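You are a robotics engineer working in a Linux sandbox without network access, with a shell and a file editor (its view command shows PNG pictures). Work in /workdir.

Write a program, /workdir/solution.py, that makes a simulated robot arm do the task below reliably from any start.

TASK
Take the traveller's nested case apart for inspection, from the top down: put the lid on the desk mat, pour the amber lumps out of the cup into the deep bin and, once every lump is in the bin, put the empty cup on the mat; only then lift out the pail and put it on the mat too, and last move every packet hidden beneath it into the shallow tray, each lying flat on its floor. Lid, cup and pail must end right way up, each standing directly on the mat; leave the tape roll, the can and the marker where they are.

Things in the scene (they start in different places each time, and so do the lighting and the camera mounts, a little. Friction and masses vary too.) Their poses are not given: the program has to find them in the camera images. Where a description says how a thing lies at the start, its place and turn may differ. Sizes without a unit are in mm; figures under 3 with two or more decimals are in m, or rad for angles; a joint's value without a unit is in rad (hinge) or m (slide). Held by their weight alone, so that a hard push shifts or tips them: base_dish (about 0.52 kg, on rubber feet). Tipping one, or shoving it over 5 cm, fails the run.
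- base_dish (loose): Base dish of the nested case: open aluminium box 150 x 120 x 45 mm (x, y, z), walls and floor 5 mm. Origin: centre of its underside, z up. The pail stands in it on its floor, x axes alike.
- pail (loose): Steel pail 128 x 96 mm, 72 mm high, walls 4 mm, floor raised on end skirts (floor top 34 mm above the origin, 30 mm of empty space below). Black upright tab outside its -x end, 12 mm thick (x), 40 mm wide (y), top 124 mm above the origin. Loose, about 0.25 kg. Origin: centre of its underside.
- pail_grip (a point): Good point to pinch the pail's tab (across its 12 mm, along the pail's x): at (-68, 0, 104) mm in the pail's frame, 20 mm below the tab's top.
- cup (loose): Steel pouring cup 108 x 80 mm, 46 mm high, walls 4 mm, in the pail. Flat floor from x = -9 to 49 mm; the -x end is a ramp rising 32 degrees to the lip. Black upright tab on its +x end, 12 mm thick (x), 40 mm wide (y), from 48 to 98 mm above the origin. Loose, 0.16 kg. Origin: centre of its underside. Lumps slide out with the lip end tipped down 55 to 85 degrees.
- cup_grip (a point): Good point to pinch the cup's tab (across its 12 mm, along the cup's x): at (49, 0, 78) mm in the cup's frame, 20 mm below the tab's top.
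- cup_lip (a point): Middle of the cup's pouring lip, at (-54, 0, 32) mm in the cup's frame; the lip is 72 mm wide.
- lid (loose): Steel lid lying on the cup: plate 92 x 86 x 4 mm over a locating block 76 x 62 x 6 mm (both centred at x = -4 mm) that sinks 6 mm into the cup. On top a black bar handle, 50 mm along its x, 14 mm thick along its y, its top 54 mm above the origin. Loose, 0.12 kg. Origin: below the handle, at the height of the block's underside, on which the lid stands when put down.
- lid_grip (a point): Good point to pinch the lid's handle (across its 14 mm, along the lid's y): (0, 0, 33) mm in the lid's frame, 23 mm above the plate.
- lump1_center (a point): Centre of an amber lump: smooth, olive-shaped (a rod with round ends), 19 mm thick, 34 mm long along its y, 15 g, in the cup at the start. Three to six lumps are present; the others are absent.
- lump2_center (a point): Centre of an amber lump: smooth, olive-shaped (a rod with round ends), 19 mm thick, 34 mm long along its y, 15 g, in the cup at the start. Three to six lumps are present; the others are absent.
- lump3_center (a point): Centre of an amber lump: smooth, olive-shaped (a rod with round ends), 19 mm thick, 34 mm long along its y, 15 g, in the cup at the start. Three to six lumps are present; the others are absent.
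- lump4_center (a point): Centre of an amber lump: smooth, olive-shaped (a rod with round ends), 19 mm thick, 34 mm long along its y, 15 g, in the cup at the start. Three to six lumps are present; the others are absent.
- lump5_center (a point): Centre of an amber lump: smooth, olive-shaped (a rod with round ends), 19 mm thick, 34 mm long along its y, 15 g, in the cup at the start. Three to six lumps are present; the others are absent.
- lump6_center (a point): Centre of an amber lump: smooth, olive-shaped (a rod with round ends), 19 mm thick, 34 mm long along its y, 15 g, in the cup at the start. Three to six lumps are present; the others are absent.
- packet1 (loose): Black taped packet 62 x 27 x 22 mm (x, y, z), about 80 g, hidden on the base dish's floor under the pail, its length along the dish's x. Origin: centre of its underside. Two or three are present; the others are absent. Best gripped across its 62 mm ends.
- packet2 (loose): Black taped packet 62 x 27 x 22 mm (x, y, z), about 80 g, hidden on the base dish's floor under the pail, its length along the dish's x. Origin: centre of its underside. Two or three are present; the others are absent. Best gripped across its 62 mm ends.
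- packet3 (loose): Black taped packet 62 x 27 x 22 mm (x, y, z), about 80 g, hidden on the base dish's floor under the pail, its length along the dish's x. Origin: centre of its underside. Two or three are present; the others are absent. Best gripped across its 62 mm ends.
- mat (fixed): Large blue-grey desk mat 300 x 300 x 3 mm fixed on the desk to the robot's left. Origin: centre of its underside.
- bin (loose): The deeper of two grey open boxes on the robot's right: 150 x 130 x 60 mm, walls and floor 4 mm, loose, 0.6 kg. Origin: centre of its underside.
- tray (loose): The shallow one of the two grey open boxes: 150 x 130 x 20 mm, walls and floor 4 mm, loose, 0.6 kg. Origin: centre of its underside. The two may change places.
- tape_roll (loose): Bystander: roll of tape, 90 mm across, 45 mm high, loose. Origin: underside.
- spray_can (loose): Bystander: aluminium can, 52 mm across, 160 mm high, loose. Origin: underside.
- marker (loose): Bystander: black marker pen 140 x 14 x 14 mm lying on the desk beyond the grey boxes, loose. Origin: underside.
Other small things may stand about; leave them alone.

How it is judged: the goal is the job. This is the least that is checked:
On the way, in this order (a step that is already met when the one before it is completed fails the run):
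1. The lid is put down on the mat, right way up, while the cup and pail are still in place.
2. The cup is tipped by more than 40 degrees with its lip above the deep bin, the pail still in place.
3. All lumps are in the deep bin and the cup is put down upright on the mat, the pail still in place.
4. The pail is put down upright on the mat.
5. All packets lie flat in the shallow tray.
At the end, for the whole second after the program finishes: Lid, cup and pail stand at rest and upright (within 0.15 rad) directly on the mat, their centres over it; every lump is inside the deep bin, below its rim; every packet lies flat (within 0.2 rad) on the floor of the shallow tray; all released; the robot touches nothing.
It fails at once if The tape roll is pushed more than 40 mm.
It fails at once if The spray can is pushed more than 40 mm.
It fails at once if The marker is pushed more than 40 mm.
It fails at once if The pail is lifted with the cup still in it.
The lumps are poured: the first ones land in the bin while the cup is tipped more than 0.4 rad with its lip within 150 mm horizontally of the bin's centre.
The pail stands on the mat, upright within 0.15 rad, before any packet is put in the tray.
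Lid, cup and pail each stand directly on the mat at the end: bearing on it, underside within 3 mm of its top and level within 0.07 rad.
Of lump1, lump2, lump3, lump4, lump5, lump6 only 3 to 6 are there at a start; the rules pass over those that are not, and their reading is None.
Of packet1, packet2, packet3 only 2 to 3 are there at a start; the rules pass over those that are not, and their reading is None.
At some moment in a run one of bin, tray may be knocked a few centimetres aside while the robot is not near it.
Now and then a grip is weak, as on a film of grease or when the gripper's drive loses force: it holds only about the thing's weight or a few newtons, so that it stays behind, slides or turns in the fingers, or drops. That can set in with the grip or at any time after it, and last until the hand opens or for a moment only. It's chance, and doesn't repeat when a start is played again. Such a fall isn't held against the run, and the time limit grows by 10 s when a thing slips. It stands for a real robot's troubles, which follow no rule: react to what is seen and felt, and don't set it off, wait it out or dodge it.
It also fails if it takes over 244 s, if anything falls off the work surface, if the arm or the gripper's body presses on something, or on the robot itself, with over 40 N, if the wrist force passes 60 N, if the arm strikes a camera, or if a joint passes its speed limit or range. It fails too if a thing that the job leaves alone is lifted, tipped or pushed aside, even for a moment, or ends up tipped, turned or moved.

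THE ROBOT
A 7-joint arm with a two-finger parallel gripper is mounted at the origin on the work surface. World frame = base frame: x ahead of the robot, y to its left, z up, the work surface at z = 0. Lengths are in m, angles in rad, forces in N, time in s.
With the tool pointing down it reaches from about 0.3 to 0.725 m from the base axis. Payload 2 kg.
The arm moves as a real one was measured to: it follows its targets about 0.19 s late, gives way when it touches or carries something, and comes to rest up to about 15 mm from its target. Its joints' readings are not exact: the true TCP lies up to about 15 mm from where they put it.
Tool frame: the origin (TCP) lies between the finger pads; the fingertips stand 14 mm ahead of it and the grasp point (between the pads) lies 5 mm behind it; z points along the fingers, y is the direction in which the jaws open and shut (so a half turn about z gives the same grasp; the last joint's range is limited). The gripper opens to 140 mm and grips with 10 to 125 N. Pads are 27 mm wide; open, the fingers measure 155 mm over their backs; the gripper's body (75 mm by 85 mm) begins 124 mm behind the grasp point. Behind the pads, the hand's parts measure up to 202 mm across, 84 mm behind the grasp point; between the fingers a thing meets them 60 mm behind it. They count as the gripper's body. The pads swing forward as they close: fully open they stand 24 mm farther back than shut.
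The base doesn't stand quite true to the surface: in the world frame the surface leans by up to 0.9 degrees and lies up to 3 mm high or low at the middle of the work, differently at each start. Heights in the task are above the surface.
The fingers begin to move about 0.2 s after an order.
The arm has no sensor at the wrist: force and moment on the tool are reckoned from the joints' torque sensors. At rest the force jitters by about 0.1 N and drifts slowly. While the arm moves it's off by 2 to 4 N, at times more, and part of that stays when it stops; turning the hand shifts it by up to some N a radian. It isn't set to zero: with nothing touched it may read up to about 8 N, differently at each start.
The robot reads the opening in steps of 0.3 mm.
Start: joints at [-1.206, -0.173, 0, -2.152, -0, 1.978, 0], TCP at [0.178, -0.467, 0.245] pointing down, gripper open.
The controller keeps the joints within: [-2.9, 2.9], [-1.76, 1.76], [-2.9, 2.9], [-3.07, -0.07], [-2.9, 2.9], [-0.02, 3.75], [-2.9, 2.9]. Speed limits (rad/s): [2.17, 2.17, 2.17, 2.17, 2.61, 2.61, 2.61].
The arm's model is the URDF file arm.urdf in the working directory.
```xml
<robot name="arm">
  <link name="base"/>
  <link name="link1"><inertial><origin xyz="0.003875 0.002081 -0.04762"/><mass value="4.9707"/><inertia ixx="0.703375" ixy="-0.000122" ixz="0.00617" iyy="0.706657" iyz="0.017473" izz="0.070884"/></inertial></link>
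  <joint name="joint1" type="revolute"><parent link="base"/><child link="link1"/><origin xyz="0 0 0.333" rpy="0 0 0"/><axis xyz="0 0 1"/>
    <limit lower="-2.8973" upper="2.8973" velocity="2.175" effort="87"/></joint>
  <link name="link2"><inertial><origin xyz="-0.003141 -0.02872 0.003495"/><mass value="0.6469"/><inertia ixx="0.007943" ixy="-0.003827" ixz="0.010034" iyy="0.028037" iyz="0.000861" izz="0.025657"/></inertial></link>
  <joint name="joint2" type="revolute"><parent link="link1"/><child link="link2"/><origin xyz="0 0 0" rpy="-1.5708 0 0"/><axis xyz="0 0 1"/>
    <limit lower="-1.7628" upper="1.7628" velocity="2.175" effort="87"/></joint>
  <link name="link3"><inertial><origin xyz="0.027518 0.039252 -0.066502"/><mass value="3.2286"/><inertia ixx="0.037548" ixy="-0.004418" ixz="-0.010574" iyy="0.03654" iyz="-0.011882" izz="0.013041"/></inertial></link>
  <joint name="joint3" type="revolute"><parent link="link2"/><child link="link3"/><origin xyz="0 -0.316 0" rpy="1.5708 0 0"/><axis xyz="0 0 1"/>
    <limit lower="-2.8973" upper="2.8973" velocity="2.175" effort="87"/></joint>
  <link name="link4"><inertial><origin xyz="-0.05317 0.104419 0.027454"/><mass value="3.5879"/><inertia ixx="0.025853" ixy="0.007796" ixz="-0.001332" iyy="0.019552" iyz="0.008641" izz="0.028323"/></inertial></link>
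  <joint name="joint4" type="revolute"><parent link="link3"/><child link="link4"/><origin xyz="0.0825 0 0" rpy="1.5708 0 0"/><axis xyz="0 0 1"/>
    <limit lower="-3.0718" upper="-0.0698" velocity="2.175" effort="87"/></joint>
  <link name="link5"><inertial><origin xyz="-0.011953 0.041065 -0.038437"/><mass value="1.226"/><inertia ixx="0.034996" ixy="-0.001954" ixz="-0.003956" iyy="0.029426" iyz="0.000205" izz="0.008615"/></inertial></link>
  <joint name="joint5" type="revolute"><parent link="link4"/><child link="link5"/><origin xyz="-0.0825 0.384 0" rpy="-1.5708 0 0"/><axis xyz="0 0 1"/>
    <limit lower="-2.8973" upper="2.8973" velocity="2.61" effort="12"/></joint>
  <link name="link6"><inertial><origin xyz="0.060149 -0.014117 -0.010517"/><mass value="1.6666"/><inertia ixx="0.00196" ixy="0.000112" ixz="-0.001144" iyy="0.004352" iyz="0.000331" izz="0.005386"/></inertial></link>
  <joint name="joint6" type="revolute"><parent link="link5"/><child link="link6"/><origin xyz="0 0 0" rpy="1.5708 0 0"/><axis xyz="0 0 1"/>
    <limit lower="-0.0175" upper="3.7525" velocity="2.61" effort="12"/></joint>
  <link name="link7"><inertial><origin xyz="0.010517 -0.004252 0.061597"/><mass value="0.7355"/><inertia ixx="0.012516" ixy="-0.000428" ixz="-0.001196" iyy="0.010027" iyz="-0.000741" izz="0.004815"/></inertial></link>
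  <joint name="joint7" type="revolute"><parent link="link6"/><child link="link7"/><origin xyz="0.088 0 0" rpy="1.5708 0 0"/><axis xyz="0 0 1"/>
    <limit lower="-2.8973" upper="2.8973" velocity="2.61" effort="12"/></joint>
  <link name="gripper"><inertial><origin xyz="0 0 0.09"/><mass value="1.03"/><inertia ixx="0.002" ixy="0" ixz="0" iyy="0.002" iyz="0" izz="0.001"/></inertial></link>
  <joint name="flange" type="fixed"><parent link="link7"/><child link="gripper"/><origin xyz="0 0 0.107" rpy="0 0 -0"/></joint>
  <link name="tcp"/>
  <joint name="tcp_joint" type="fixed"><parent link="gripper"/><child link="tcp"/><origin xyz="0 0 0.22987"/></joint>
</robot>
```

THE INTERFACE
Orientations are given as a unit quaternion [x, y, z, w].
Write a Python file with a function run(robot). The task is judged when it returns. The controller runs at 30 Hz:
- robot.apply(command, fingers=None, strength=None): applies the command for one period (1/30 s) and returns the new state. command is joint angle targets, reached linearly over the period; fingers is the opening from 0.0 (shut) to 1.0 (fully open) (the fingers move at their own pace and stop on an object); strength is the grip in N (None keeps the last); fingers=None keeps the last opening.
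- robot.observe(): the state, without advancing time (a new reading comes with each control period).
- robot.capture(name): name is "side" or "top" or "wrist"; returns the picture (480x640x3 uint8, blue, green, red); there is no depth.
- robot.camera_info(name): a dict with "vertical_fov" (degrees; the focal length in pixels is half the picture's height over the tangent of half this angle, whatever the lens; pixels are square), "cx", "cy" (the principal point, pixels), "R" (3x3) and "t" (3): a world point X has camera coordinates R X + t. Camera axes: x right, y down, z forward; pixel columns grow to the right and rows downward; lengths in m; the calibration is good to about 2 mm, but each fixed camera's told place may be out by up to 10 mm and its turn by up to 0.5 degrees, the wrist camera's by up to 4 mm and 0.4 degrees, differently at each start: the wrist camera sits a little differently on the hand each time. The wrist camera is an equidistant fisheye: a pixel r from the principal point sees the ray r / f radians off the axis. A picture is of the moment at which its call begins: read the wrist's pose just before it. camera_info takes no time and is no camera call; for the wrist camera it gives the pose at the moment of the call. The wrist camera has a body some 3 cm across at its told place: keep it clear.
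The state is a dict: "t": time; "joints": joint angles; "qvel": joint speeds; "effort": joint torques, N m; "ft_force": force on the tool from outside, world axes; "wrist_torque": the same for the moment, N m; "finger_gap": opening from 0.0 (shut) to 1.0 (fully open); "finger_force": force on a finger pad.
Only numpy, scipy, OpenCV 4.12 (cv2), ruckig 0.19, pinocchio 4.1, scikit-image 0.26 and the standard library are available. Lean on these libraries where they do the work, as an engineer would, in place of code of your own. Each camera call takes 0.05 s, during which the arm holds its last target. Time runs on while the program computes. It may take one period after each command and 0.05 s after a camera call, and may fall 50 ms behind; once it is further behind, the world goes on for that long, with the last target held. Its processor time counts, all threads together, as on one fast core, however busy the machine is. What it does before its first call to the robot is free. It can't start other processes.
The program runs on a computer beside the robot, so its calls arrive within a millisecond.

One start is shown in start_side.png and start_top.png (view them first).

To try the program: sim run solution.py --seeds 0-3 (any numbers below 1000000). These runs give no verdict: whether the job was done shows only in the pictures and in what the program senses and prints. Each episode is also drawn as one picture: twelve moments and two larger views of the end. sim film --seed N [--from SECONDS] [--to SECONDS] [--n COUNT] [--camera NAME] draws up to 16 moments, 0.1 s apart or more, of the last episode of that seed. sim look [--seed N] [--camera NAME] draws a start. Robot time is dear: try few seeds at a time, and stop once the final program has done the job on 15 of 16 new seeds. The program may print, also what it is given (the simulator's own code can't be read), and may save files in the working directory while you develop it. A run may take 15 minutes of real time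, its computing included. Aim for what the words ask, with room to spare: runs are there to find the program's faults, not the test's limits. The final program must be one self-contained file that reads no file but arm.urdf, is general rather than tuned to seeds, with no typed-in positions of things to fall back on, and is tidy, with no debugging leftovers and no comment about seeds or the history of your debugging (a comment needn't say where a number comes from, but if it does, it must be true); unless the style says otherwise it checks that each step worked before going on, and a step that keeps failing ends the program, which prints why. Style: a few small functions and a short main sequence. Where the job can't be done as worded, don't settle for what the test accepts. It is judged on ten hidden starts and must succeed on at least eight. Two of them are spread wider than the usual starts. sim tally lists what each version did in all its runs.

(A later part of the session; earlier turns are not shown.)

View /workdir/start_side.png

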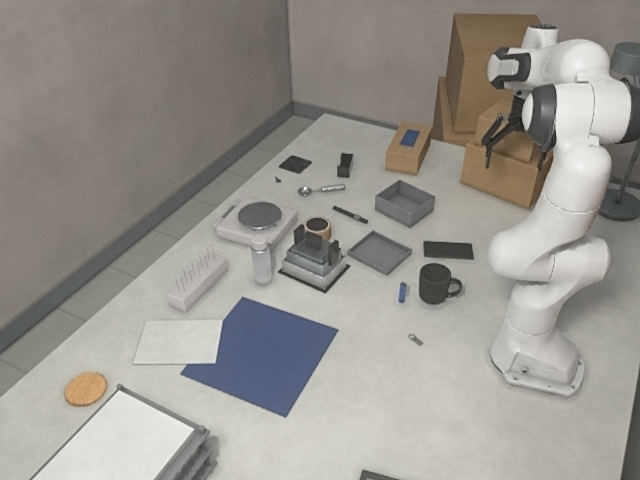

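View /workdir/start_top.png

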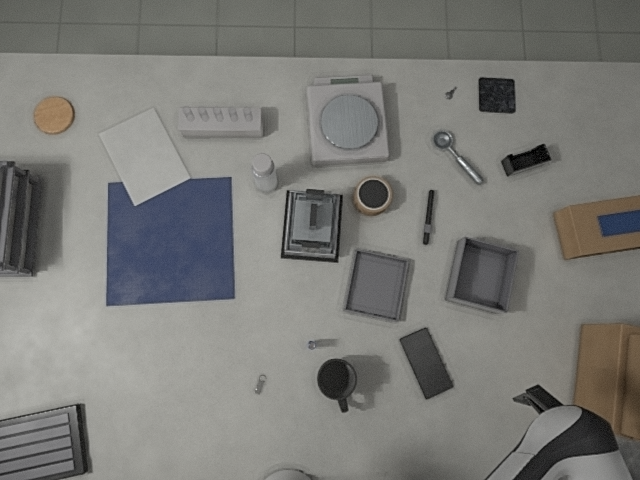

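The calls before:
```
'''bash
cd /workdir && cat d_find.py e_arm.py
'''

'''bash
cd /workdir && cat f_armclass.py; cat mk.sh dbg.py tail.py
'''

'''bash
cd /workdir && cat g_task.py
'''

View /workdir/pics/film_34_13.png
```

```text
# ---------------------------------------------------------------- finding things

def find_boxes(top, side):
    """Rough poses of the case, the bin and the tray."""
    spots = grid(np.arange(0.2, 0.85, 0.007), np.arange(-0.7, 0.5, 0.007), [0])
    spots = spots[abs(np.linalg.norm(spots, axis=1) - 0.56) < 0.25]
    middle, turns = pose(*spots.mean(0)), span(np.pi / 2, np.pi / 20)
    shifts = spots - spots.mean(0)
    scores = scan(OUTLINE, middle, shifts, turns, [top], (), 5.0, 40)
    rims = [locate(TRAY, [T, T @ pose(yaw=np.pi / 2)], [top], reach=0.018, turn=0.15, step=0.003, tries=2)
            for T, _ in peaks(scores, middle, shifts, turns, 4, 0.1, 4)]
    rims = [upright(T, 0) for T, _ in sorted(rims, key=lambda fit: -fit[1])]

    def seen_as(shape, view, reach):
        return [locate(shape, [T], [view], reach=reach, step=0.003, tries=2)[1] for T in rims]

    case = np.add(seen_as(CASE, top, 0.018), seen_as(CASE, side, 0.03))
    deep, shallow = seen_as(BIN, side, 0.03), seen_as(TRAY, side, 0.03)
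    a, b, c = max(itertools.permutations(range(4), 3), key=lambda k: case[k[0]] + deep[k[1]] + shallow[k[2]])
    if min(deep[b], shallow[c]) < 0.4:
        raise Mishap("the fixed cameras do not show the bin and the tray")
    return locate(CASE, both_ways(rims[a]), [top], reach=0.018, step=0.003, slack=ON_FLOOR)[0], rims[b], rims[c]


def find_can(top, side):
    """Points on the rim of the can at its full height, found by its cap and its two flanks."""
    xs, ys = np.arange(0.25, 0.95, 0.003), np.arange(-0.55, 0.65, 0.003)
    ring, up = np.array([(np.cos(a), np.sin(a), 0) for a in np.arange(16) * np.pi / 8]), np.array([0, 0, 1.0])
    tangents = np.vstack([np.cross(ring, up), np.tile(up, (16, 1))])

    def support(view, x, strip):
        middle = np.array([x, strip.mean(), 0])
        across = np.cross(middle - view.eye, up)
        flanks = [z * up + way * across / np.linalg.norm(across)
                  for way in (-0.026, 0.026) for z in np.linspace(0.01, 0.12, 8)]
        points = middle + np.vstack([0.019 * ring + 0.16 * up, flanks])
        return view.support(points, view.normals(points, tangents), 2.5, grid([0], strip - middle[1], [0])).mean(1)

    above, aside = (np.block([[support(view, x, strip) for strip in np.array_split(ys, 6)] for x in xs])
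                    for view in (top, side))
    best = (above * cv2.dilate(aside, np.ones((15, 15)))).argmax()
    return grid(xs, ys, [0.16])[best] + 0.028 * ring


def blobs(mask):
    """The pixels (u, v) of each connected patch of a mask, the largest first."""
    count, labels = cv2.connectedComponents(np.uint8(mask))
    v, u = np.nonzero(labels)
    return sorted((np.c_[u, v][labels[v, u] == k] for k in range(1, count)), key=len, reverse=True)


def plan_mat(top):
    """Footprints for lid, cup and pail on the bare mat, clear of its edges and well within reach."""
    hue, saturation, _ = cv2.split(top.colours)
    blue = cv2.morphologyEx(np.uint8((abs(hue - 225) < 30) & (saturation > 0.2)), cv2.MORPH_CLOSE, np.ones((5, 5)))
    patches = blobs(blue)
    if not patches:
        raise Mishap("the top camera does not show the mat")
    centre, _, angle = cv2.minAreaRect(np.float32(top.on_plane(patches[0], 0.003)[:, :2]))
    mat, axis = pose(*centre, 0.003, wrap(np.radians(angle), np.pi / 2)), span(0.18, 0.004)
    cells = grid(axis, axis, [0])
    world = transform(mat, cells)
    bare, radius = top.lookup(blue, world), np.maximum(np.linalg.norm(world, axis=1), 0.47)

    def pack(order, turned, margin):
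        free, spots, farthest = bare.copy(), {}, 0
        for shape in order:
            half = (shape.size[1::-1] if shape in turned else shape.size[:2]) / 2
            kernel = np.ones(2 * np.rint((half + margin) / 0.004).astype(int) + 1)
            room = np.flatnonzero(cv2.erode(free.reshape(len(axis), -1), kernel))
            if len(room) == 0:
                return np.inf, None
            k = room[radius[room].argmin()]
            free[(abs(cells - cells[k])[:, :2] <= half).all(1)] = 0
            spots[shape] = mat @ pose(*cells[k], -np.pi / 2 * (shape in turned))
            farthest = max(farthest, radius[k])
        return max(farthest, 0.69) + 0.1 * farthest - 2 * margin + 0.004 * len(turned), spots

    plans = itertools.product(itertools.permutations((LID, CUP, PAIL)), ((), (CUP,), (PAIL,), (CUP, PAIL)),
                              (0.028, 0.022, 0.016, 0.01))
    _, spots = min(itertools.starmap(pack, plans), key=lambda plan: plan[0])
    if not spots:
        raise Mishap("there is no room on the mat")
    return spots


def bare_desk(top):
    """The roomiest place on the bare desk that is easy to reach, or None if a cup would not fit there."""
    _, saturation, value = cv2.split(top.colours)
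    bare = (top.distance.min(0) > 0) & (saturation < 0.12) & (value > 0.75)
    spots = grid(np.arange(0.25, 0.7, 0.005), span(0.45, 0.005), [0])
    spots = spots[abs(np.linalg.norm(spots, axis=1) - 0.52) < 0.15]
    room = top.lookup(cv2.distanceTransform(np.uint8(bare), cv2.DIST_L2, 5), spots) * top.eye[2] / top.f
    return pose(*spots[room.argmax()]) if room.max() > 0.075 else None


def amber(view):
    """Where the picture shows lumps, which are redder than tape and cardboard."""
    hue, saturation, _ = cv2.split(view.colours)
    hue, mask = wrap(hue, 360), np.zeros(view.grey.shape, np.uint8)
    for u, v in (patch.T for patch in blobs((abs(hue - 20) < 25) & (saturation > 0.22) & (view.clear > 0))):
        mask[v, u] = np.median(hue[v, u]) < 21
    return mask


def cup_is_empty(view, cup):
    inside = transform(cup, grid(span(0.044, 0.002), span(0.032, 0.002), [0.018]))
    return view.lookup(amber(view), inside).sum() < 25


def stray_lumps(view, level, containers):
    """Rough places of the lumps in view that are in none of the containers."""
    silhouettes = [cv2.convexHull(np.float32(view.project(transform(T, s.corners)))) for s, T in containers]
    strays = []
    for patch in blobs(amber(view)):
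        points = view.on_plane(patch, level + 0.01)
        centre = points.mean(0)
        area = len(patch) * ((view.R @ centre + view.t)[2] / view.f) ** 2
        inside = any(cv2.pointPolygonTest(silhouette, patch.mean(0), False) > 0 for silhouette in silhouettes)
        if 2.5e-4 < area < 5e-3 and 0.25 < np.linalg.norm(centre) < 0.8 and not inside:
            strays.append(pose(*centre))
    return strays


def lump_near(place, views, floors, containers):
    """The pose of a lump near a place, on one of the floors and in none of the containers."""
    masks, axis, best = [amber(view) for view in views], span(0.05, 0.001), (0.6, None)
    for z, yaw in itertools.product(floors, np.arange(12) * np.pi / 12):
        frame = pose(*place[:2, 3], z, yaw)
        cells = transform(frame, grid(axis, axis, [0.0095]))
        seen = np.prod([view.lookup(mask, cells) for view, mask in zip(views, masks)], axis=0)
        for shape, T in containers:
            seen[(abs(transform(np.linalg.inv(T), cells))[:, :2] < shape.size[:2] / 2).all(1)] = 0
        seen = np.float32(seen).reshape(len(axis), -1)
        score = cv2.blur(seen, (17, 31)) - 0.3 * cv2.blur(seen, (45, 31))
        row, col = np.unravel_index(score.argmax(), score.shape)
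        if score.max() > best[0]:
            best = score.max(), frame @ pose(axis[row], axis[col])
    return best[1]


def credence(shape, T, views, screens):
    """1 if the handle at T is black and the shape mostly in view; less the more that fails."""
    points = transform(T, grid(*np.linspace(shape.lo[-1] + 0.004, shape.hi[-1] - 0.004, 4).T))
    colours = [view.lookup(view.colours, points) for view in views]
    black = np.mean([view.sees(points, screens) & (hsv[:, 1] < 0.2) & (hsv[:, 2] < 0.65)
                     for view, hsv in zip(views, colours)])
    shown = np.mean([len(view.outline(shape, T, screens)[0]) for view in views]) / len(shape.points)
    return min(1, 0.4 + 0.8 * black) * min(1, shown / 0.33)


def upper_face(T):
    """A frame on the packet's uppermost long face: x along the packet, z out of the face."""
    faces = [T @ pose(z=0.011, roll=k * np.pi / 2) @ pose(z=(0.011, 0.0135)[k % 2]) for k in range(4)]
    return max(faces, key=lambda face: face[2, 2])


def banded(views, T):
    """Whether the upper face of a packet at T is dark, with the pale band across it."""
    points = transform(upper_face(T), grid([0.012, -0.022, -0.012, 0, 0.024], [0], [0]))
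    band, *body = np.mean([view.lookup(view.grey, points) for view in views], axis=0)
    return max(body[:3]) < 0.65 * band and body[3] < 0.9 * band


def band_extent(view, face):
    """Where the pale band begins and ends across a packet's upper face."""
    across = span(0.022, 0.0005)
    points = transform(face, grid(0.012 + span(0.003, 0.001), across, [0]))
    profile = view.lookup(view.grey, points).reshape(-1, len(across)).mean(0)
    dim = across[profile < 0.85 * np.median(profile[abs(across) < 0.006])]
    return dim[dim < 0].max(initial=-0.022), dim[dim > 0].min(initial=0.022)


def by_band(T, views, screens):
    """A level packet's pose, flat or on its side as the length of its band tells."""
    face = upper_face(T)
    if tilt_of(face) > 0.1:
        return T @ pose(z=0.022, roll=np.pi) if T[2, 2] < 0 else T
    begin, end = min((band_extent(view, face) for view in views), key=np.ptp)
    flat = end - begin > 0.0235
    note('band', round(1000 * (end - begin), 1))
    if flat and tilt_of(T) < 0.1:
        return T
    guess = upright(face) @ pose(y=(begin + end) / 2)
    guess = guess @ (pose(z=-0.022) if flat else pose(y=0.011, z=-0.0135, roll=np.pi / 2))
    return locate(PACKET, [guess], views, screens, reach=0.002, rise=0.008)[0]


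def distinct_packets(fits, views, screens):
    found = []
    for T, score in sorted(fits, key=lambda fit: -fit[1]):
        offsets = [np.linalg.solve(upright(upper_face(X)), upper_face(T))[:2, 3] for X in found]
        if score > 0.38 and banded(views, T) and not any((abs(offset) < (0.04, 0.018)).all() for offset in offsets):
            found.append(by_band(T, views, screens))
    return found


def packets_in(box, T, views):
    """Poses of the packets on the floor of the dish or the tray."""
    fits = matches(PACKET, T @ pose(z=box.hi[0, 2]), views, [(box, T)], reach=0.057, turn=np.pi, step=0.003,
                   tries=14, slack=ON_FLOOR)
    return distinct_packets(fits, views, [(box, T)])


def lies_flat_in(box, T, packet):
    """Whether a packet lies on its broad side, on the floor of the dish or the tray."""
    corners = transform(np.linalg.solve(T, packet), PACKET.corners)
    within = (abs(corners[:, :2]) < box.hi[0, :2] + 0.001).all() and corners[:, 2].max() < 0.04
    return within and tilt_of(packet) < 0.15


# ---------------------------------------------------------------- arm

MODEL = pin.buildModelFromUrdf("arm.urdf")
DATA, TCP = MODEL.createData(), MODEL.getFrameId("tcp")
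FREE = [0, 1, 3, 4, 5, 6]  # joint 3 stays at zero
RATE = 30
STROKE, STRENGTH = 0.14, 60.0


def forward(q):
    pin.framesForwardKinematics(MODEL, DATA, q)
    return DATA.oMf[TCP].homogeneous.copy()


def inverse(T, q):
    """The joint angles near q that put the tool at T."""
    q = q.copy()
    for _ in range(40):
        error = difference(T, forward(q))
        if abs(error).max() < 1e-4:
            if (q > MODEL.lowerPositionLimit + 0.06).all() and (q < MODEL.upperPositionLimit - 0.06).all():
                return q
            break
        J = pin.computeFrameJacobian(MODEL, DATA, q, TCP, pin.LOCAL_WORLD_ALIGNED)[:, FREE]
        step = np.linalg.solve(J.T @ J + 1e-6 * np.eye(6), J.T @ error)
        q[FREE] += step * min(1, 0.3 / abs(step).max())
    raise Mishap(f"the tool cannot reach {T[:3, 3].round(3)}")


def twist_of(T):
    """The tool's yaw, counted from the direction in which the arm points."""
    return wrap(yaw_of(T) - bearing(T))


def line(A, B, count=16):
    """Poses straight from A to B, turning the way that the last joint allows."""
    turn = twist_of(B) + bearing(B) - twist_of(A) - bearing(A)
    rest = difference(nudged(B, (0, 0, 0, 0, 0, -turn)), A)
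    return [nudged(nudged(A, u * rest), (0, 0, 0, 0, 0, u * turn)) for u in np.linspace(0, 1, count + 1)[1:]]


def within_reach(T):
    """T, drawn in towards the base if the arm would have to be nearly straight for it."""
    limit = 0.088 + np.sqrt(0.7 ** 2 - T[2, 3] ** 2)
    return nudged(T, np.r_[T[:2, 3] * min(0, limit / np.linalg.norm(T[:2, 3]) - 1), 0, 0, 0, 0])


def straightest_elbow(path, q):
    """The elbow's largest angle along a path, or infinity if the arm cannot follow it."""
    try:
        return max((q := inverse(T, q))[3] for T in path)
    except Mishap:
        return np.inf
```

```text
class Arm:
    """Smooth moves, gripping and pictures. Raises Mishap when a held thing is lost."""

    def __init__(self, robot):
        self.robot, self.state = robot, robot.observe()
        self.command = np.array(self.state["joints"])
        self.goal = forward(self.command)
        self.trim = np.zeros(6)  # added to the goal against friction and sag
        self.opening = STROKE
        self.held, self.grip = None, None  # the shape in the hand, and how it is held
        self.last_felt = None  # its pose when the pads last pressed on it
        self.wary = False  # whether a weak grip stops the move
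        self.lost = None  # the pose of a thing at the moment when it slipped out
        self.mount = np.zeros(3)  # the wrist camera's true place less its told one, in tool axes

    @property
    def tool(self):
        return forward(np.array(self.state["joints"]))

    @property
    def gap(self):
        return self.state["finger_gap"] * STROKE

    @property
    def load(self):
        """The pose of the thing in the hand."""
        return self.tool @ np.linalg.inv(self.grip.tool)

    def tick(self, q=None):
        self.command = self.command if q is None else q
        self.state = self.robot.apply(self.command, self.opening / STROKE, STRENGTH)
        if self.held and self.state["finger_force"] > 1 and self.gap > self.grip.width - 0.006:
            self.last_felt = self.load
        if self.held and self.gap < self.grip.width - 0.006:
            self.lost, self.held = self.last_felt, None
            self.abort(Mishap("it slipped out of the fingers"))
        if self.held and self.wary and self.state["finger_force"] < STRENGTH / 4:
            self.wary = False
            self.abort(WeakGrip("the grip went weak"))

    def abort(self, trouble):
        """Give up the move under way, keeping the last targets."""
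        self.goal = nudged(forward(self.command), -self.trim)
        raise trouble

    def wait(self, seconds):
        for _ in range(round(seconds * RATE)):
            self.tick()

    def rest(self):
        for n in range(RATE):
            self.tick()
            if n > 4 and abs(self.state["qvel"]).max() < 0.012:
                break

    def follow(self, path, speed=0.35, limit=30.0):
        """Run through the poses of a path, unless the force on the tool changes by over limit."""
        self.trim *= np.exp(-apart(path[-1], self.goal) / 0.1)
        joints = [self.command]
        for T in path:
            joints.append(inverse(nudged(T, self.trim), joints[-1]))
        strides = np.linalg.norm(np.diff([forward(q)[:3, 3] for q in joints], axis=0), axis=1)
        clock = np.r_[0, np.cumsum(np.maximum(strides / speed, abs(np.diff(joints, axis=0)).max(1) / 1.5) + 1e-6)]
        ticks = int((1.5 * clock[-1] + 0.3) * RATE)
        forces = [self.state["ft_force"]]
        for u in np.arange(1, ticks + 1) / ticks:
            now = clock[-1] * (1 - np.cos(np.pi * u)) / 2
            self.tick(np.array([np.interp(now, clock, column) for column in np.transpose(joints)]))
            forces.append(self.state["ft_force"])
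            if np.linalg.norm(forces[-1] - forces[-20:][0]) > limit:
                for q in np.linspace(self.command, self.state["joints"], 5)[1:]:
                    self.tick(q)
                self.abort(Mishap("the hand ran into something"))
        self.goal = path[-1]

    def move(self, T, speed=0.35, limit=30.0):
        self.follow(line(self.goal, T), speed, limit)

    def rise(self, z, speed=0.35):
        if self.goal[2, 3] < z - 0.002:
            self.move(within_reach(at_height(self.goal, z)), speed)

    def feed(self, T, axis, speed, push):
        """Creep along an axis to T under feedback from the joints; tell whether something stopped it."""
        aim, forces, touched = forward(self.command), [], False
        for n in range(5 * RATE):
            error = difference(T, self.tool)
            ahead = error[:3] @ axis
            if ahead < 0.001:
                break
            aim = nudged(aim, 0.08 * error - np.r_[max(0, 0.08 * ahead - speed / RATE) * axis, 0, 0, 0])
            self.tick(inverse(aim, self.command))
            forces.append(-self.state["ft_force"] @ axis)
            if n > 10 and np.mean(forces[-2:]) > np.median(forces[6:max(10, n - 6)]) + push:
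                aim, touched = nudged(aim, np.r_[-0.1 * speed * axis, 0, 0, 0]), True
                self.tick(inverse(nudged(aim, np.r_[0.05 * speed * axis, 0, 0, 0]), self.command))
                self.tick(inverse(aim, self.command))
                break
        self.wait(0.15)
        self.goal = self.tool
        self.trim = difference(aim, self.goal)
        return touched

    def fingers(self, opening):
        """Open or close, and wait until the fingers have stopped."""
        self.opening, self.held = opening, None
        self.wait(0.3)
        gaps = []
        while len(gaps) < 4 or (np.ptp(gaps[-4:]) > 0.0004 and len(gaps) < 45):
            self.tick()
            gaps.append(self.gap)

    def snapshot(self):
        """A wrist picture, the camera's data in the tool frame, the tool's pose and the gap."""
        self.rest()
        tool, info = self.tool, self.robot.camera_info("wrist")
        R, t = np.array(info["R"]), np.array(info["t"])
        return self.robot.capture("wrist"), dict(info, R=R @ tool[:3, :3], t=t + R @ tool[:3, 3]), tool, self.gap

    def view(self, snapshot=None):
        image, info, tool, gap = snapshot or self.snapshot()
        R = info["R"] @ tool[:3, :3].T
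        return View(image, dict(info, R=R, t=info["t"] - info["R"] @ self.mount - R @ tool[:3, 3]), hand_outlines(gap))

    def fixed_view(self, name, shift=np.zeros(3)):
        info = self.robot.camera_info(name)
        return View(self.robot.capture(name), dict(info, t=info["t"] - np.array(info["R"]) @ shift))

    def calibrate(self, snapshots):
        """Find where the wrist camera really sits, from the open pads in its pictures."""
        views = [View(image, info, [BEHIND_PADS]) for image, info, _, _ in snapshots]
        pads, score = locate(OPEN_PADS, [np.eye(4)], views, reach=0.007, turn=0, step=0.001)
        if score < 0.35:
            raise Mishap("the wrist camera does not show the pads")
        self.mount = -pads[:3, 3]


cat a_head.py b_models.py c_vision.py d_find.py e_arm.py f_armclass.py g_task.py > body.py
(cat body.py dbg.py; echo "INJECT=${1:-0}; PROB=${2:-0}; SKIP=(${3:-0},)"; cat tail.py) > dev.py
def draw(view, items, screens=(), r=None, size=640):
    P=[view.project(view.outline(s,T,[*screens,*[i for i in items if i[1] is not T]])[0]) for s,T in items]
    A=np.vstack(P+[view.project(items[0][1][:3,3][None])]); c=(A.min(0)+A.max(0))/2; r=r or (A.max(0)-A.min(0)).max()/2+12
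    k=size/2/r; Mx=np.array([[k,0,size/2-k*c[0]],[0,k,size/2-k*c[1]]])
    im=cv2.warpAffine(view.image,Mx,(size,size),flags=cv2.INTER_CUBIC)
    for p,col in zip(P,itertools.cycle([(0,0,255),(0,255,0),(255,255,0),(0,255,255),(255,0,255)])):
        for x in p: cv2.circle(im,tuple(int(a) for a in np.rint(Mx@np.r_[x,1])),1,col,-1)
    return im
def sheet(ims,n=3,name='m.png'):
    ims=list(ims)
    while len(ims)%n: ims.append(ims[0]*0)
    cv2.imwrite(name,np.vstack([np.hstack(ims[i:i+n]) for i in range(0,len(ims),n)]))
def show(T): return '(%.1f %.1f %.1f yaw %.3f tilt %.3f)'%(*(T[:3,3]*1000),yaw_of(T),tilt_of(T))
np.set_printoptions(precision=4,suppress=True,linewidth=170)
def note(*a): print('   ',*a)

import pickle, time, traceback
LOG = dict(states=[], shots=[], pics=[], notes=[])
def say(arm, *a):
    print('%.1f' % arm.state['t'], *a); LOG['notes'].append((arm.state['t'], a[0]))
def pic(views, items, screens=()):
    for v in views: LOG['pics'].append((v, items, screens))
def raw(arm):
    arm.snapshot()
class Spy:
    def __init__(s, r): s.r = r; s.t0 = None; s.n = 0; s.weak = False; s.rng = np.random.default_rng(time.time_ns()); s.when = None; s.left = INJECT
    def observe(s): return s.r.observe()
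    def apply(s, q, f=None, st=None):
        o = s.r.observe()
        if f > 0: s.t0 = None; s.when = None; s.weak = False
        elif s.t0 is None and o['finger_force'] > 40 and o['finger_gap'] > .05:
            s.t0 = o['t']; s.g = o['finger_gap']; s.n += 1
            if s.left and s.n not in SKIP and s.rng.random() < PROB: s.when = s.t0 + s.rng.uniform(1.0, 4.5); s.left -= 1
        if s.when and s.when < o['t'] < s.when + .55:
            if not s.weak: print('INJECT %.1f' % o['t'])
            f = s.g + .003 / .14; s.weak = True
        if s.t0 and not s.weak and o['finger_force'] < 25: s.weak = True; print('REAL WEAK at %.1f, %.1f s after the grip' % (o['t'], o['t'] - s.t0))
        x = s.r.apply(q, f, st); LOG['states'].append((q, f, x)); return x
    def camera_info(s, n): return s.r.camera_info(n)
    def capture(s, n):
        i = s.r.camera_info(n); st = s.r.observe(); im = s.r.capture(n); LOG['shots'].append((n, im, i, st)); return im
_run = run
def run(robot):
    w0 = time.time()
    try: _run(Spy(robot))
    except Exception: print(traceback.format_exc())
    tag = 'd/r%d' % (time.time_ns() // 10**7 % 10**7); print('LOG', tag, 'end', robot.observe()['t'], 'wall', round(time.time() - w0))
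    pics = LOG.pop('pics')
    pickle.dump(LOG, open(tag + '.pkl', 'wb'))
    if pics: sheet([draw(*p, size=280) for p in pics], 7, tag + '.jpg')
```

```text
# ---------------------------------------------------------------- looking

LOOK = 0.22  # height of the empty hand for looking and travelling, clear of the can
SMALL_THINGS = 0.085  # height allowed for things on the desk that are not modelled
POOR_FIT, GOOD_FIT = 0.35, 0.44  # qualities


def tipped(*angles):
    """Pitches and rolls by each of the angles, either way."""
    return [turn for a in angles for turn in ((a, 0), (-a, 0), (0, a), (0, -a))]


class Scene:
    """What is known of the desk."""

    def __init__(self, poses, can, spots, parking, top_shift):
        self.poses, self.can, self.level = poses, can, poses[DISH][2, 3]
        self.spots = spots  # the places on the mat
        self.parking = parking  # where the cup may wait while it is not ready for the mat
        self.top_shift = top_shift  # where the wrist camera puts things, less where the top one does
        self.poured = False
        self.not_lumps = []  # places that looked like spilt lumps from afar only
        self.packet_count = None
        self.packets = []  # the poses of those last seen

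    def others(self, shape, near):
        """The things around a pose, other than the shape."""
        return [(s, T) for s, T in self.poses.items() if s is not shape and apart(T, near) < 0.28]

    def obstacles(self, shape, near):
        """Points on the things around a pose, other than the shape."""
        return np.vstack([self.can] + [transform(T, s.points) for s, T in self.others(shape, near)])

    def top_under(self, shape, T, margin):
        """The height of the tallest known thing within a margin of the shape's footprint."""
        points = self.obstacles(shape, T)
        back = np.linalg.inv(upright(T))
        local, corners = transform(back, points)[:, :2], transform(back @ T, shape.corners)[:, :2]
        under = ((local > corners.min(0) - margin) & (local < corners.max(0) + margin)).all(1)
        return points[under, 2].max(initial=self.level)

    def bears(self, shape, T):
        """Whether a thing at T would neither float nor be sunk in the desk."""
        return self.level - 0.02 < underside(shape, T) < self.top_under(shape, T, 0) + 0.02


def vantage(T, yaw, ahead=0.03, aside=0.0):
    """A tool pose within reach from which the wrist camera sees T."""
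    xy = (pose(*T[:2, 3], 0, yaw) @ pose(ahead, aside))[:2, 3]
    radius = np.linalg.norm(xy)
    return down(*xy * np.clip(radius, 0.36, 0.72) / radius, LOOK, yaw)


def handy(tool):
    """A tool pose or its half turn, whichever suits the last joint and the pouring."""
    return min(both_ways(tool), key=lambda T: abs(twist_of(T) - 0.8))


def overhead(tool):
    """A pose above a tool pose, pointing down, at the height for travelling."""
    return within_reach(down(*tool[:2, 3], LOOK, yaw_of(tool)))


def withdraw(arm):
    """Take the empty hand back along the fingers and up."""
    if arm.goal[2, 2] > -0.98 and arm.goal[2, 3] < 0.17:
        arm.move(arm.goal @ pose(z=-0.05), 0.2)
    if np.linalg.norm(difference(overhead(arm.goal), arm.goal)) > 0.02:
        arm.move(overhead(arm.goal), 0.3)


def snapshots(arm, T, yaw, asides=(-0.05, 0.03), ahead=0.03):
    """Wrist pictures of T from places side by side, taken with the hand wide open."""
    withdraw(arm)
    arm.opening, pictures = STROKE, []
    for place in sorted((vantage(T, yaw, ahead, y) for y in asides), key=lambda X: apart(X, arm.goal)):
        arm.move(place)
        pictures.append(arm.snapshot())
    return pictures


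def look(arm, T, yaw, **where):
    return [arm.view(snapshot) for snapshot in snapshots(arm, T, yaw, **where)]


def look_around(arm, T):
    """Views of the surroundings of a place where something has fallen."""
    return look(arm, T, bearing(T) + np.pi / 2, asides=(-0.06, 0.06), ahead=0.08)


def survey(arm, home):
    """Find everything; at home the arm is out of the fixed cameras' way."""
    if apart(arm.goal, home) > 0.01:
        arm.move(home)
        arm.rest()
    top, side = arm.fixed_view("top"), arm.fixed_view("side")
    pictures = [arm.snapshot()]
    rough, deep, shallow = find_boxes(top, side)
    pictures += snapshots(arm, rough, wrap(yaw_of(rough), np.pi), (-0.08, 0.06))
    arm.calibrate(pictures)
    views = [arm.view(picture) for picture in pictures[1:]]
    case, _ = locate(CASE, both_ways(rough), views, reach=0.039, rise=0.016, step=0.003)
    case, score = locate(CASE, [case], views, rise=0.008, tries=6)
    say(arm, 'case', show(rough), show(case), score, arm.mount); pic(views, [(CASE, case)])
    if score < POOR_FIT:
        raise Mishap("the wrist camera does not show the case")
    case = upright(case)
    shift = pose(*case[:3, 3] - rough[:3, 3])
    poses = {shape: case @ pose(z=z) for shape, z in NESTING.items()} | {BIN: shift @ deep, TRAY: shift @ shallow}
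    spots = {shape: shift @ T for shape, T in plan_mat(top).items()}
    parking = bare_desk(top)
    parking = spots[CUP] if parking is None else shift @ parking
    note('parking', show(parking), parking is spots[CUP])
    return Scene(poses, transform(shift, find_can(top, side)), spots, parking, shift[:3, 3])


def find(arm, scene, shape):
    """Look for the lid, the cup or the pail, and note its pose; gives that and the views."""
    T, fallen = scene.poses[shape], arm.lost is not None
    place = arm.lost @ pose(*shape.middle) if fallen else T
    yaw = yaw_of(handy(upright(T) @ GRIPS[shape][0].tool))
    views = look_around(arm, place) if fallen else look(arm, T, yaw)
    screens = scene.others(shape, place)

    def best(fits):
        return max(((X, score * scene.bears(shape, X) * credence(shape, X, views, screens))
                    for X, score in fits), key=lambda fit: fit[1])

    fits = matches(shape, T, views, screens, reach=0.012, rise=0.008, tries=6)
    for attitudes, sure in (([(0, 0)] + tipped(0.35), 0.64), (tipped(0.7, 1.1, np.pi / 2), 0.55)):
        if best(fits)[1] < (sure if fallen else GOOD_FIT):
            fits += rummage(shape, upright(place, scene.level), views, screens, attitudes, (0, 0.025, 0.06))
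    T, score = best(fits)
    say(arm, 'find', show(T), score, len(fits)); pic(views, [(shape, T)], screens)
    if score < POOR_FIT:
        raise Mishap("it is nowhere to be seen")
    scene.poses[shape] = T
    return T, views


def find_box(arm, scene, box, views):
    """Note the pose of the dish, the bin or the tray, which may have been knocked; tell if it was seen."""
    screens = [(arm.held, arm.load)] if arm.held else []
    T, _ = locate(box, [scene.poses[box]], views, screens, reach=0.09, turn=0.45, step=0.003, tries=6)
    T, score = locate(box, [upright(T, scene.level)], views, screens, reach=0.016, rise=0.008, tries=8)
    say(arm, 'box', show(T), score); pic(views, [(box, T)], screens)
    if score > GOOD_FIT:
        scene.poses[box] = upright(T)
    return score > GOOD_FIT


def inspect(arm, scene, box, yaw, **where):
    """The packets in the dish or the tray."""
    views = look(arm, scene.poses[box], yaw, **where)
    if not find_box(arm, scene, box, views):
        raise Mishap("the box is not where it was")
    return packets_in(box, scene.poses[box], views)


def spilt_lumps(arm, scene):
    """Places of lumps that are neither in the bin nor in the cup, which is in the hand."""
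    views = [arm.view(), arm.fixed_view("top", scene.top_shift)]

    def strays():
        containers = [(BIN, scene.poses[BIN]), (CUP, arm.load)]
        places = [T for view in views for T in stray_lumps(view, scene.level, containers)]
        return [T for T in places if all(apart(T, other) > 0.02 for other in scene.not_lumps)]

    if strays():
        find_box(arm, scene, BIN, views[1:])
    return strays()


# ---------------------------------------------------------------- handling

def hand_room(tool, opening, inner, points, level):
    """How far the hand stays from the points and the desk; the fingers count from inner outwards."""
    outer, tip = opening / 2 + 0.008, 0.014 - 1.2 * opening ** 2
    lo = np.array([(-1, inner, -0.062), (-1, -1, -0.12), (-1, -1, -0.35)])  # fingers, links, body
    hi = np.array([(0.0135, outer, tip), (0.02, outer + 0.025, -0.062), (0.05, outer + 0.02, -0.12)])
    local = transform(np.linalg.inv(tool), points)
    local = np.c_[abs(local[:, :2]), local[:, 2]][:, None]
    corners = transform(tool, (hi[:, None] * grid((-1, 1), (-1, 1), [1])).reshape(-1, 3))
    return min(np.maximum(lo - local, local - hi).max(2).min(), corners[:, 2].min() - level + 0.006)


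def grasps(shape, T):
    """Ways to take a thing at T, as (awkwardness, tool pose, grip).

    The hand may be shifted along the pads, lean between them, or come askew so that the
    closing pads turn the thing.
    """
    options = itertools.product(enumerate(GRIPS[shape]), span(1.0, 0.2), span(0.6, 0.3), span(0.009, 0.003))
    for (rank, grip), lean, skew, shift in options:
        held = grip.tool @ pose(z=0.006, pitch=lean) @ pose(shift, z=-0.006 - 0.004 * abs(lean))
        tool = T @ held @ pose(roll=skew)
        tilt = np.pi - tilt_of(tool)
        if tilt < 1.2:
            cost = tilt ** 2 + lean ** 2 + 0.4 * (lean != 0) + abs(skew) + 25 * abs(shift) + 0.6 * (rank > 0)
            yield cost, tool, grip._replace(tool=held)


def approach(tool):
    """The poses from which the hand comes down to a tool pose."""
    hover = tool @ pose(z=-0.055)
    return overhead(hover), hover


def choose_grasp(arm, scene, shape, T):
    """The least awkward tool pose and grip that is clear of other things and within reach."""
    others = np.vstack([scene.obstacles(shape, T)]
                       + [transform(X, PACKET.points) for X in scene.packets if apart(X, T) > 0.005])
    own, best = transform(T, shape.points), (4.0, None, None)
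    for cost, tool, grip in sorted(grasps(shape, T), key=lambda grasp: grasp[0]):
        if cost > best[0]:
            break
        room = min(hand_room(tool, grip.opening, grip.width / 2 - 0.003, others, scene.level),
                   hand_room(tool, grip.opening, grip.opening / 2, own, scene.level))
        cost += 40 * max(0, 0.006 - room) + 200 * max(0, 0.001 - room)
        for X in sorted(both_ways(tool), key=lambda X: -np.allclose(X, handy(tool))):
            high, hover = approach(X)
            if cost < best[0] and straightest_elbow(line(arm.goal, high, 4) + line(high, hover, 4) + [X], arm.command) < -0.6:
                best = cost, X, grip._replace(tool=grip.tool @ np.linalg.solve(tool, X))
    if best[1] is None:
        raise Mishap("it lies so that the fingers cannot take it")
    note('grasp cost', round(best[0], 2), 'width', best[2].width, 'tilt', round(np.pi - tilt_of(best[1]), 2), 'lean', round(np.pi - tilt_of(best[2].tool), 2))
    return best[1:]


def pick(arm, scene, shape, T):
    """Grip a thing and lift it; if the grip goes weak on the way up, put it straight back."""
    T = upright(T) if tilt_of(T) < 0.08 else T
    tool, grip = choose_grasp(arm, scene, shape, T)
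    arm.opening = grip.opening
    for place in approach(tool):
        arm.move(place, limit=20)
    if shape is PACKET and tilt_of(T) < 0.08:
        views = [arm.view()]
        closer, score = locate(shape, [T], views, scene.others(shape, T), reach=0.004, slack=ON_FLOOR)
        say(arm, 'closer', difference(closer, T), score); pic(views, [(shape, closer)])
        if score > GOOD_FIT:
            tool = nudged(tool, difference(closer, T) * (1, 1, 0, 0, 0, 0.5))
    if arm.feed(tool, tool[:3, 2], 0.05, 7) and np.linalg.norm(difference(tool, arm.tool)[:3]) > 0.01:
        raise Mishap("the fingers came down on something")
    before = difference(arm.tool, tool)
    arm.fingers(0.0)
    say(arm, 'grip', before, arm.gap, arm.state['finger_force'])
    if abs(arm.gap - grip.width) > 0.006:
        raise Mishap(f"the fingers closed to {arm.gap * 1000:.0f} mm")
    arm.held, arm.grip, arm.last_felt, arm.wary, start = shape, grip, T, True, arm.goal
    try:
        arm.rise(max(start[2, 3] + 0.03, safe_height(arm, scene, start)), 0.15)
    except WeakGrip:
        arm.move(start, 0.2)
        arm.fingers(grip.opening)
        raise
    finally:
        arm.wary = False
    arm.lost = None


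def safe_height(arm, scene, tool):
    """The height that a tool pose needs for the load to clear what is below."""
    T = tool @ np.linalg.inv(arm.grip.tool)
    below = max(scene.top_under(arm.held, T, 0.03), scene.level + SMALL_THINGS)
    return below + 0.025 + tool[2, 3] - underside(arm.held, T)


def carry(arm, scene, tool):
    """Take the load to above a tool pose, as low as the things on the way allow."""
    path = [arm.goal] + line(arm.goal, tool, 20)
    needs = [safe_height(arm, scene, T) for T in path]
    heights = [max(z - 0.5 * max(0, apart(T, X) - 0.025) for X, z in zip(path, needs)) for T in path]
    arm.rise(heights[0], 0.2)
    arm.follow([within_reach(at_height(T, z)) for T, z in zip(path, heights)][1:])


def tool_for(arm, scene, spot):
    """The tool pose that stands the load in the middle of a spot, whichever way round is easier."""
    def awkwardness(tool):
        elbow = straightest_elbow(line(arm.goal, within_reach(at_height(tool, tool[2, 3] + 0.11)), 6), arm.command)
        room = hand_room(tool, arm.grip.opening, 0, scene.obstacles(arm.held, tool), scene.level)
        return abs(twist_of(tool)) / 2 + 2 * max(-1.3, elbow) + 50 * max(0, -room)

    return min((T @ pose(*-arm.held.middle[:2]) @ arm.grip.tool for T in both_ways(spot)), key=awkwardness)


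def put_down(arm, scene, spot):
    """Stand the load on a spot by touch, let go, and give its pose."""
    tool = tool_for(arm, scene, spot)
    if apart(arm.goal, tool) > 0.002 or abs(twist_of(arm.goal) - twist_of(tool)) > 0.02:
        carry(arm, scene, tool)
    arm.move(at_height(tool, tool[2, 3] + 0.045), 0.2, 18)
    if not arm.feed(at_height(tool, tool[2, 3] - 0.035), np.array([0, 0, -1]), 0.035, 3.5):
        raise Mishap("nothing was felt underneath")
    say(arm, 'touch', difference(arm.tool, tool))
    T = upright(arm.load, spot[2, 3])
    arm.fingers(arm.grip.opening)
    return T


def peek(arm, scene, box):
    """Carry the load up to the bin or the tray and see where that is now; gives the views."""
    for height in (0, 0, 0.24, 0):
        T = scene.poses[box]
        carry(arm, scene, vantage(T, bearing(T) + np.pi / 2, ahead=0.115))
        arm.rise(height)
        views = [arm.view()]
        if find_box(arm, scene, box, views) and apart(scene.poses[box], T) < 0.03:
            return views
    raise Mishap("the box is not where it was")


def pour_path(arm, deep):
    """Tool poses that tip the cup over the middle of the bin, at a heading the arm can manage."""
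    paths = [[pose(*deep[:2, 3], deep[2, 3] + 0.082 + max(0, 0.028 - 0.05 * tip), heading)
              @ pose(0.015, pitch=-tip) @ pose(0.054) @ arm.grip.tool for tip in np.linspace(0, 1.3, 16)]
             for heading in bearing(deep) - np.radians([70, 80, 90, 60, 50])]
    return min(paths, key=lambda path: max(-1.2, straightest_elbow(line(arm.goal, path[0], 6) + path, arm.command)))


def pour(arm, scene):
    peek(arm, scene, BIN)
    path = pour_path(arm, scene.poses[BIN])
    carry(arm, scene, path[0])
    arm.follow(path, 0.14)
    arm.wait(0.7)
    arm.follow(path[::-1])
    if not cup_is_empty(arm.view(), arm.load):
        raise Mishap("lumps are left in the cup")
    scene.poured = True


def free_slot(tray, packets):
    """A place on the tray's floor with room for a packet and the fingers at its ends."""
    slots = [tray @ pose(x, 0, 0.004, np.pi / 2) for x in (-0.042, 0.042, 0, -0.02, 0.02, -0.05, 0.05)]
    slots += [tray @ pose(x, y, 0.004) for y in (-0.039, 0.039, 0) for x in (0, -0.016, 0.016)]

    def room(slot):
        gaps = [abs(transform(np.linalg.solve(slot, T), PACKET.points)[:, :2]) - (0.048, 0.0135) for T in packets]
        return min([0.007] + [gap.max(1).min() for gap in gaps])

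    return max(slots, key=room)


# ---------------------------------------------------------------- the steps

def take(arm, scene, shape):
    if not arm.held:
        pick(arm, scene, shape, find(arm, scene, shape)[0])


def stand(arm, scene, shape, spot):
    """Put the load down and see that it stands level on the spot; gives the views."""
    scene.poses[shape] = put_down(arm, scene, spot)
    T, views = find(arm, scene, shape)
    if tilt_of(T) > 0.07 or apart(T, spot) > 0.025:
        raise Mishap("it does not stand where it should")
    return views


def to_mat(arm, scene, shape):
    take(arm, scene, shape)
    stand(arm, scene, shape, scene.spots[shape])


def retrieve_lump(arm, scene, place):
    """Put a spilt lump back in the parked cup; tell whether there was one at the place."""
    if not arm.held:
        place, arm.lost = place if arm.lost is None else arm.lost, None
        floors = scene.level + np.array([0, 0.004, NESTING[CUP]])  # desk, tray or dish, pail
        lump = lump_near(place, look(arm, place, bearing(place)), floors, [(s, scene.poses[s]) for s in (BIN, CUP)])
        say(arm, 'lump', show(place), lump is not None and show(lump))
        if lump is None:
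            return False
        scene.poured = False
        pick(arm, scene, LUMP, lump)
    tool = handy(scene.poses[CUP] @ down(0.005, 0, 0.05, 0))
    carry(arm, scene, tool)
    arm.move(tool, 0.2, 18)
    arm.fingers(arm.grip.opening)
    return True


def empty_cup(arm, scene):
    """Pour the cup out and stand it on the mat; spilt lumps go back in it to be poured again."""
    take(arm, scene, CUP)
    if not scene.poured and arm.grip.width == GRIPS[CUP][0].width and arm.grip.tool[2, 2] < -0.99:
        pour(arm, scene)
    carry(arm, scene, tool_for(arm, scene, scene.spots[CUP] if scene.poured else scene.parking))
    places = spilt_lumps(arm, scene)
    if places or not scene.poured:
        stand(arm, scene, CUP, scene.parking)
        for place in places:
            taken = 0
            while taken < 6 and attempt("lump", retrieve_lump, arm, scene, place):
                taken += 1
            scene.not_lumps += [place] * (taken == 0)
        raise Mishap("it was parked, since not every lump was known to be in the bin")
    views = stand(arm, scene, CUP, scene.spots[CUP])
    scene.poured = all(cup_is_empty(view, scene.poses[CUP]) for view in views)
    if not scene.poured:
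        raise Mishap("lumps are left in the cup")


def fallen_packet(arm, scene):
    """The pose of the packet that slipped out, or None if it lies flat in the dish or the tray."""
    views, screens = look_around(arm, arm.lost), scene.others(PACKET, arm.lost)
    attitudes = [(0, 0), (0, np.pi / 2), (0, 0.7), (0, -0.7)] + [(a, 0) for a in (-1.0, -0.65, -0.3, 0.3, 0.65, 1.0)]
    fits = rummage(PACKET, upright(arm.lost, scene.level), views, screens, attitudes, (0.003, 0.03), 24)
    scene.packets = distinct_packets(fits, views, screens)
    say(arm, 'fallen', *map(show, scene.packets)); pic(views, [(PACKET, T) for T in scene.packets or [arm.lost]])
    loose = [T for T in scene.packets if not any(lies_flat_in(box, scene.poses[box], T) for box in (DISH, TRAY))]
    return min(loose, key=lambda T: apart(T, arm.lost), default=None)


def next_packet(arm, scene):
    """The pose of the packet to be moved next, or None if the dish is empty."""
    if arm.lost is not None:
        packet = fallen_packet(arm, scene)
        if packet is not None:
            return packet
        arm.lost = None
    scene.packets = inspect(arm, scene, DISH, yaw_of(handy(scene.poses[DISH] @ GRIPS[PACKET][0].tool)))
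    say(arm, 'packets', *map(show, scene.packets))
    if scene.packet_count is None and len(scene.packets) < 2:
        raise Mishap("the dish shows fewer than two packets")
    scene.packet_count = scene.packet_count or len(scene.packets)
    return max(scene.packets, key=lambda T: T[:3, 3] @ arm.goal[:3, 0], default=None)


def move_packets(arm, scene):
    """Move packets to the tray until none is left outside it."""
    for _ in range(6):
        if not arm.held:
            packet = next_packet(arm, scene)
            if packet is None:
                return
            pick(arm, scene, PACKET, packet)
        views = peek(arm, scene, TRAY)
        put_down(arm, scene, free_slot(scene.poses[TRAY], packets_in(TRAY, scene.poses[TRAY], views)))
    raise Failed("packets keep turning up outside the tray")


def count_in_tray(arm, scene):
    packets = inspect(arm, scene, TRAY, wrap(yaw_of(scene.poses[TRAY]), np.pi), asides=(-0.01, 0.07))
    say(arm, 'final', *[show(np.linalg.solve(scene.poses[TRAY], T)) for T in packets])
    return sum(lies_flat_in(TRAY, scene.poses[TRAY], T) for T in packets)


def fill_tray(arm, scene):
    for _ in range(2):
        attempt("packets", move_packets, arm, scene)
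        count = attempt("counting", count_in_tray, arm, scene)
        if count >= scene.packet_count:
            return
        arm.lost = scene.poses[TRAY]
    raise Failed(f"only {count} of {scene.packet_count} packets lie flat in the tray")


def attempt(name, step, arm, *args, tries=6):
    """Do a step, starting it afresh after each mishap."""
    for _ in range(tries):
        try:
            return step(arm, *args)
        except Mishap as trouble:
            print(f"{arm.state['t']:.0f} s, {name}: {trouble}")
            if not arm.held and arm.opening == 0:
                arm.fingers(min(STROKE, arm.gap + 0.016))
    raise Failed(f"the {name} step failed {tries} times")


def run(robot):
    arm = Arm(robot)
    try:
        scene = attempt("survey", survey, arm, arm.goal)
        attempt("lid", to_mat, arm, scene, LID)
        attempt("cup", empty_cup, arm, scene)
        attempt("pail", to_mat, arm, scene, PAIL)
        fill_tray(arm, scene)
        print("Done.")
    except Failed as reason:
        print(f"Stopped: {reason}")
```

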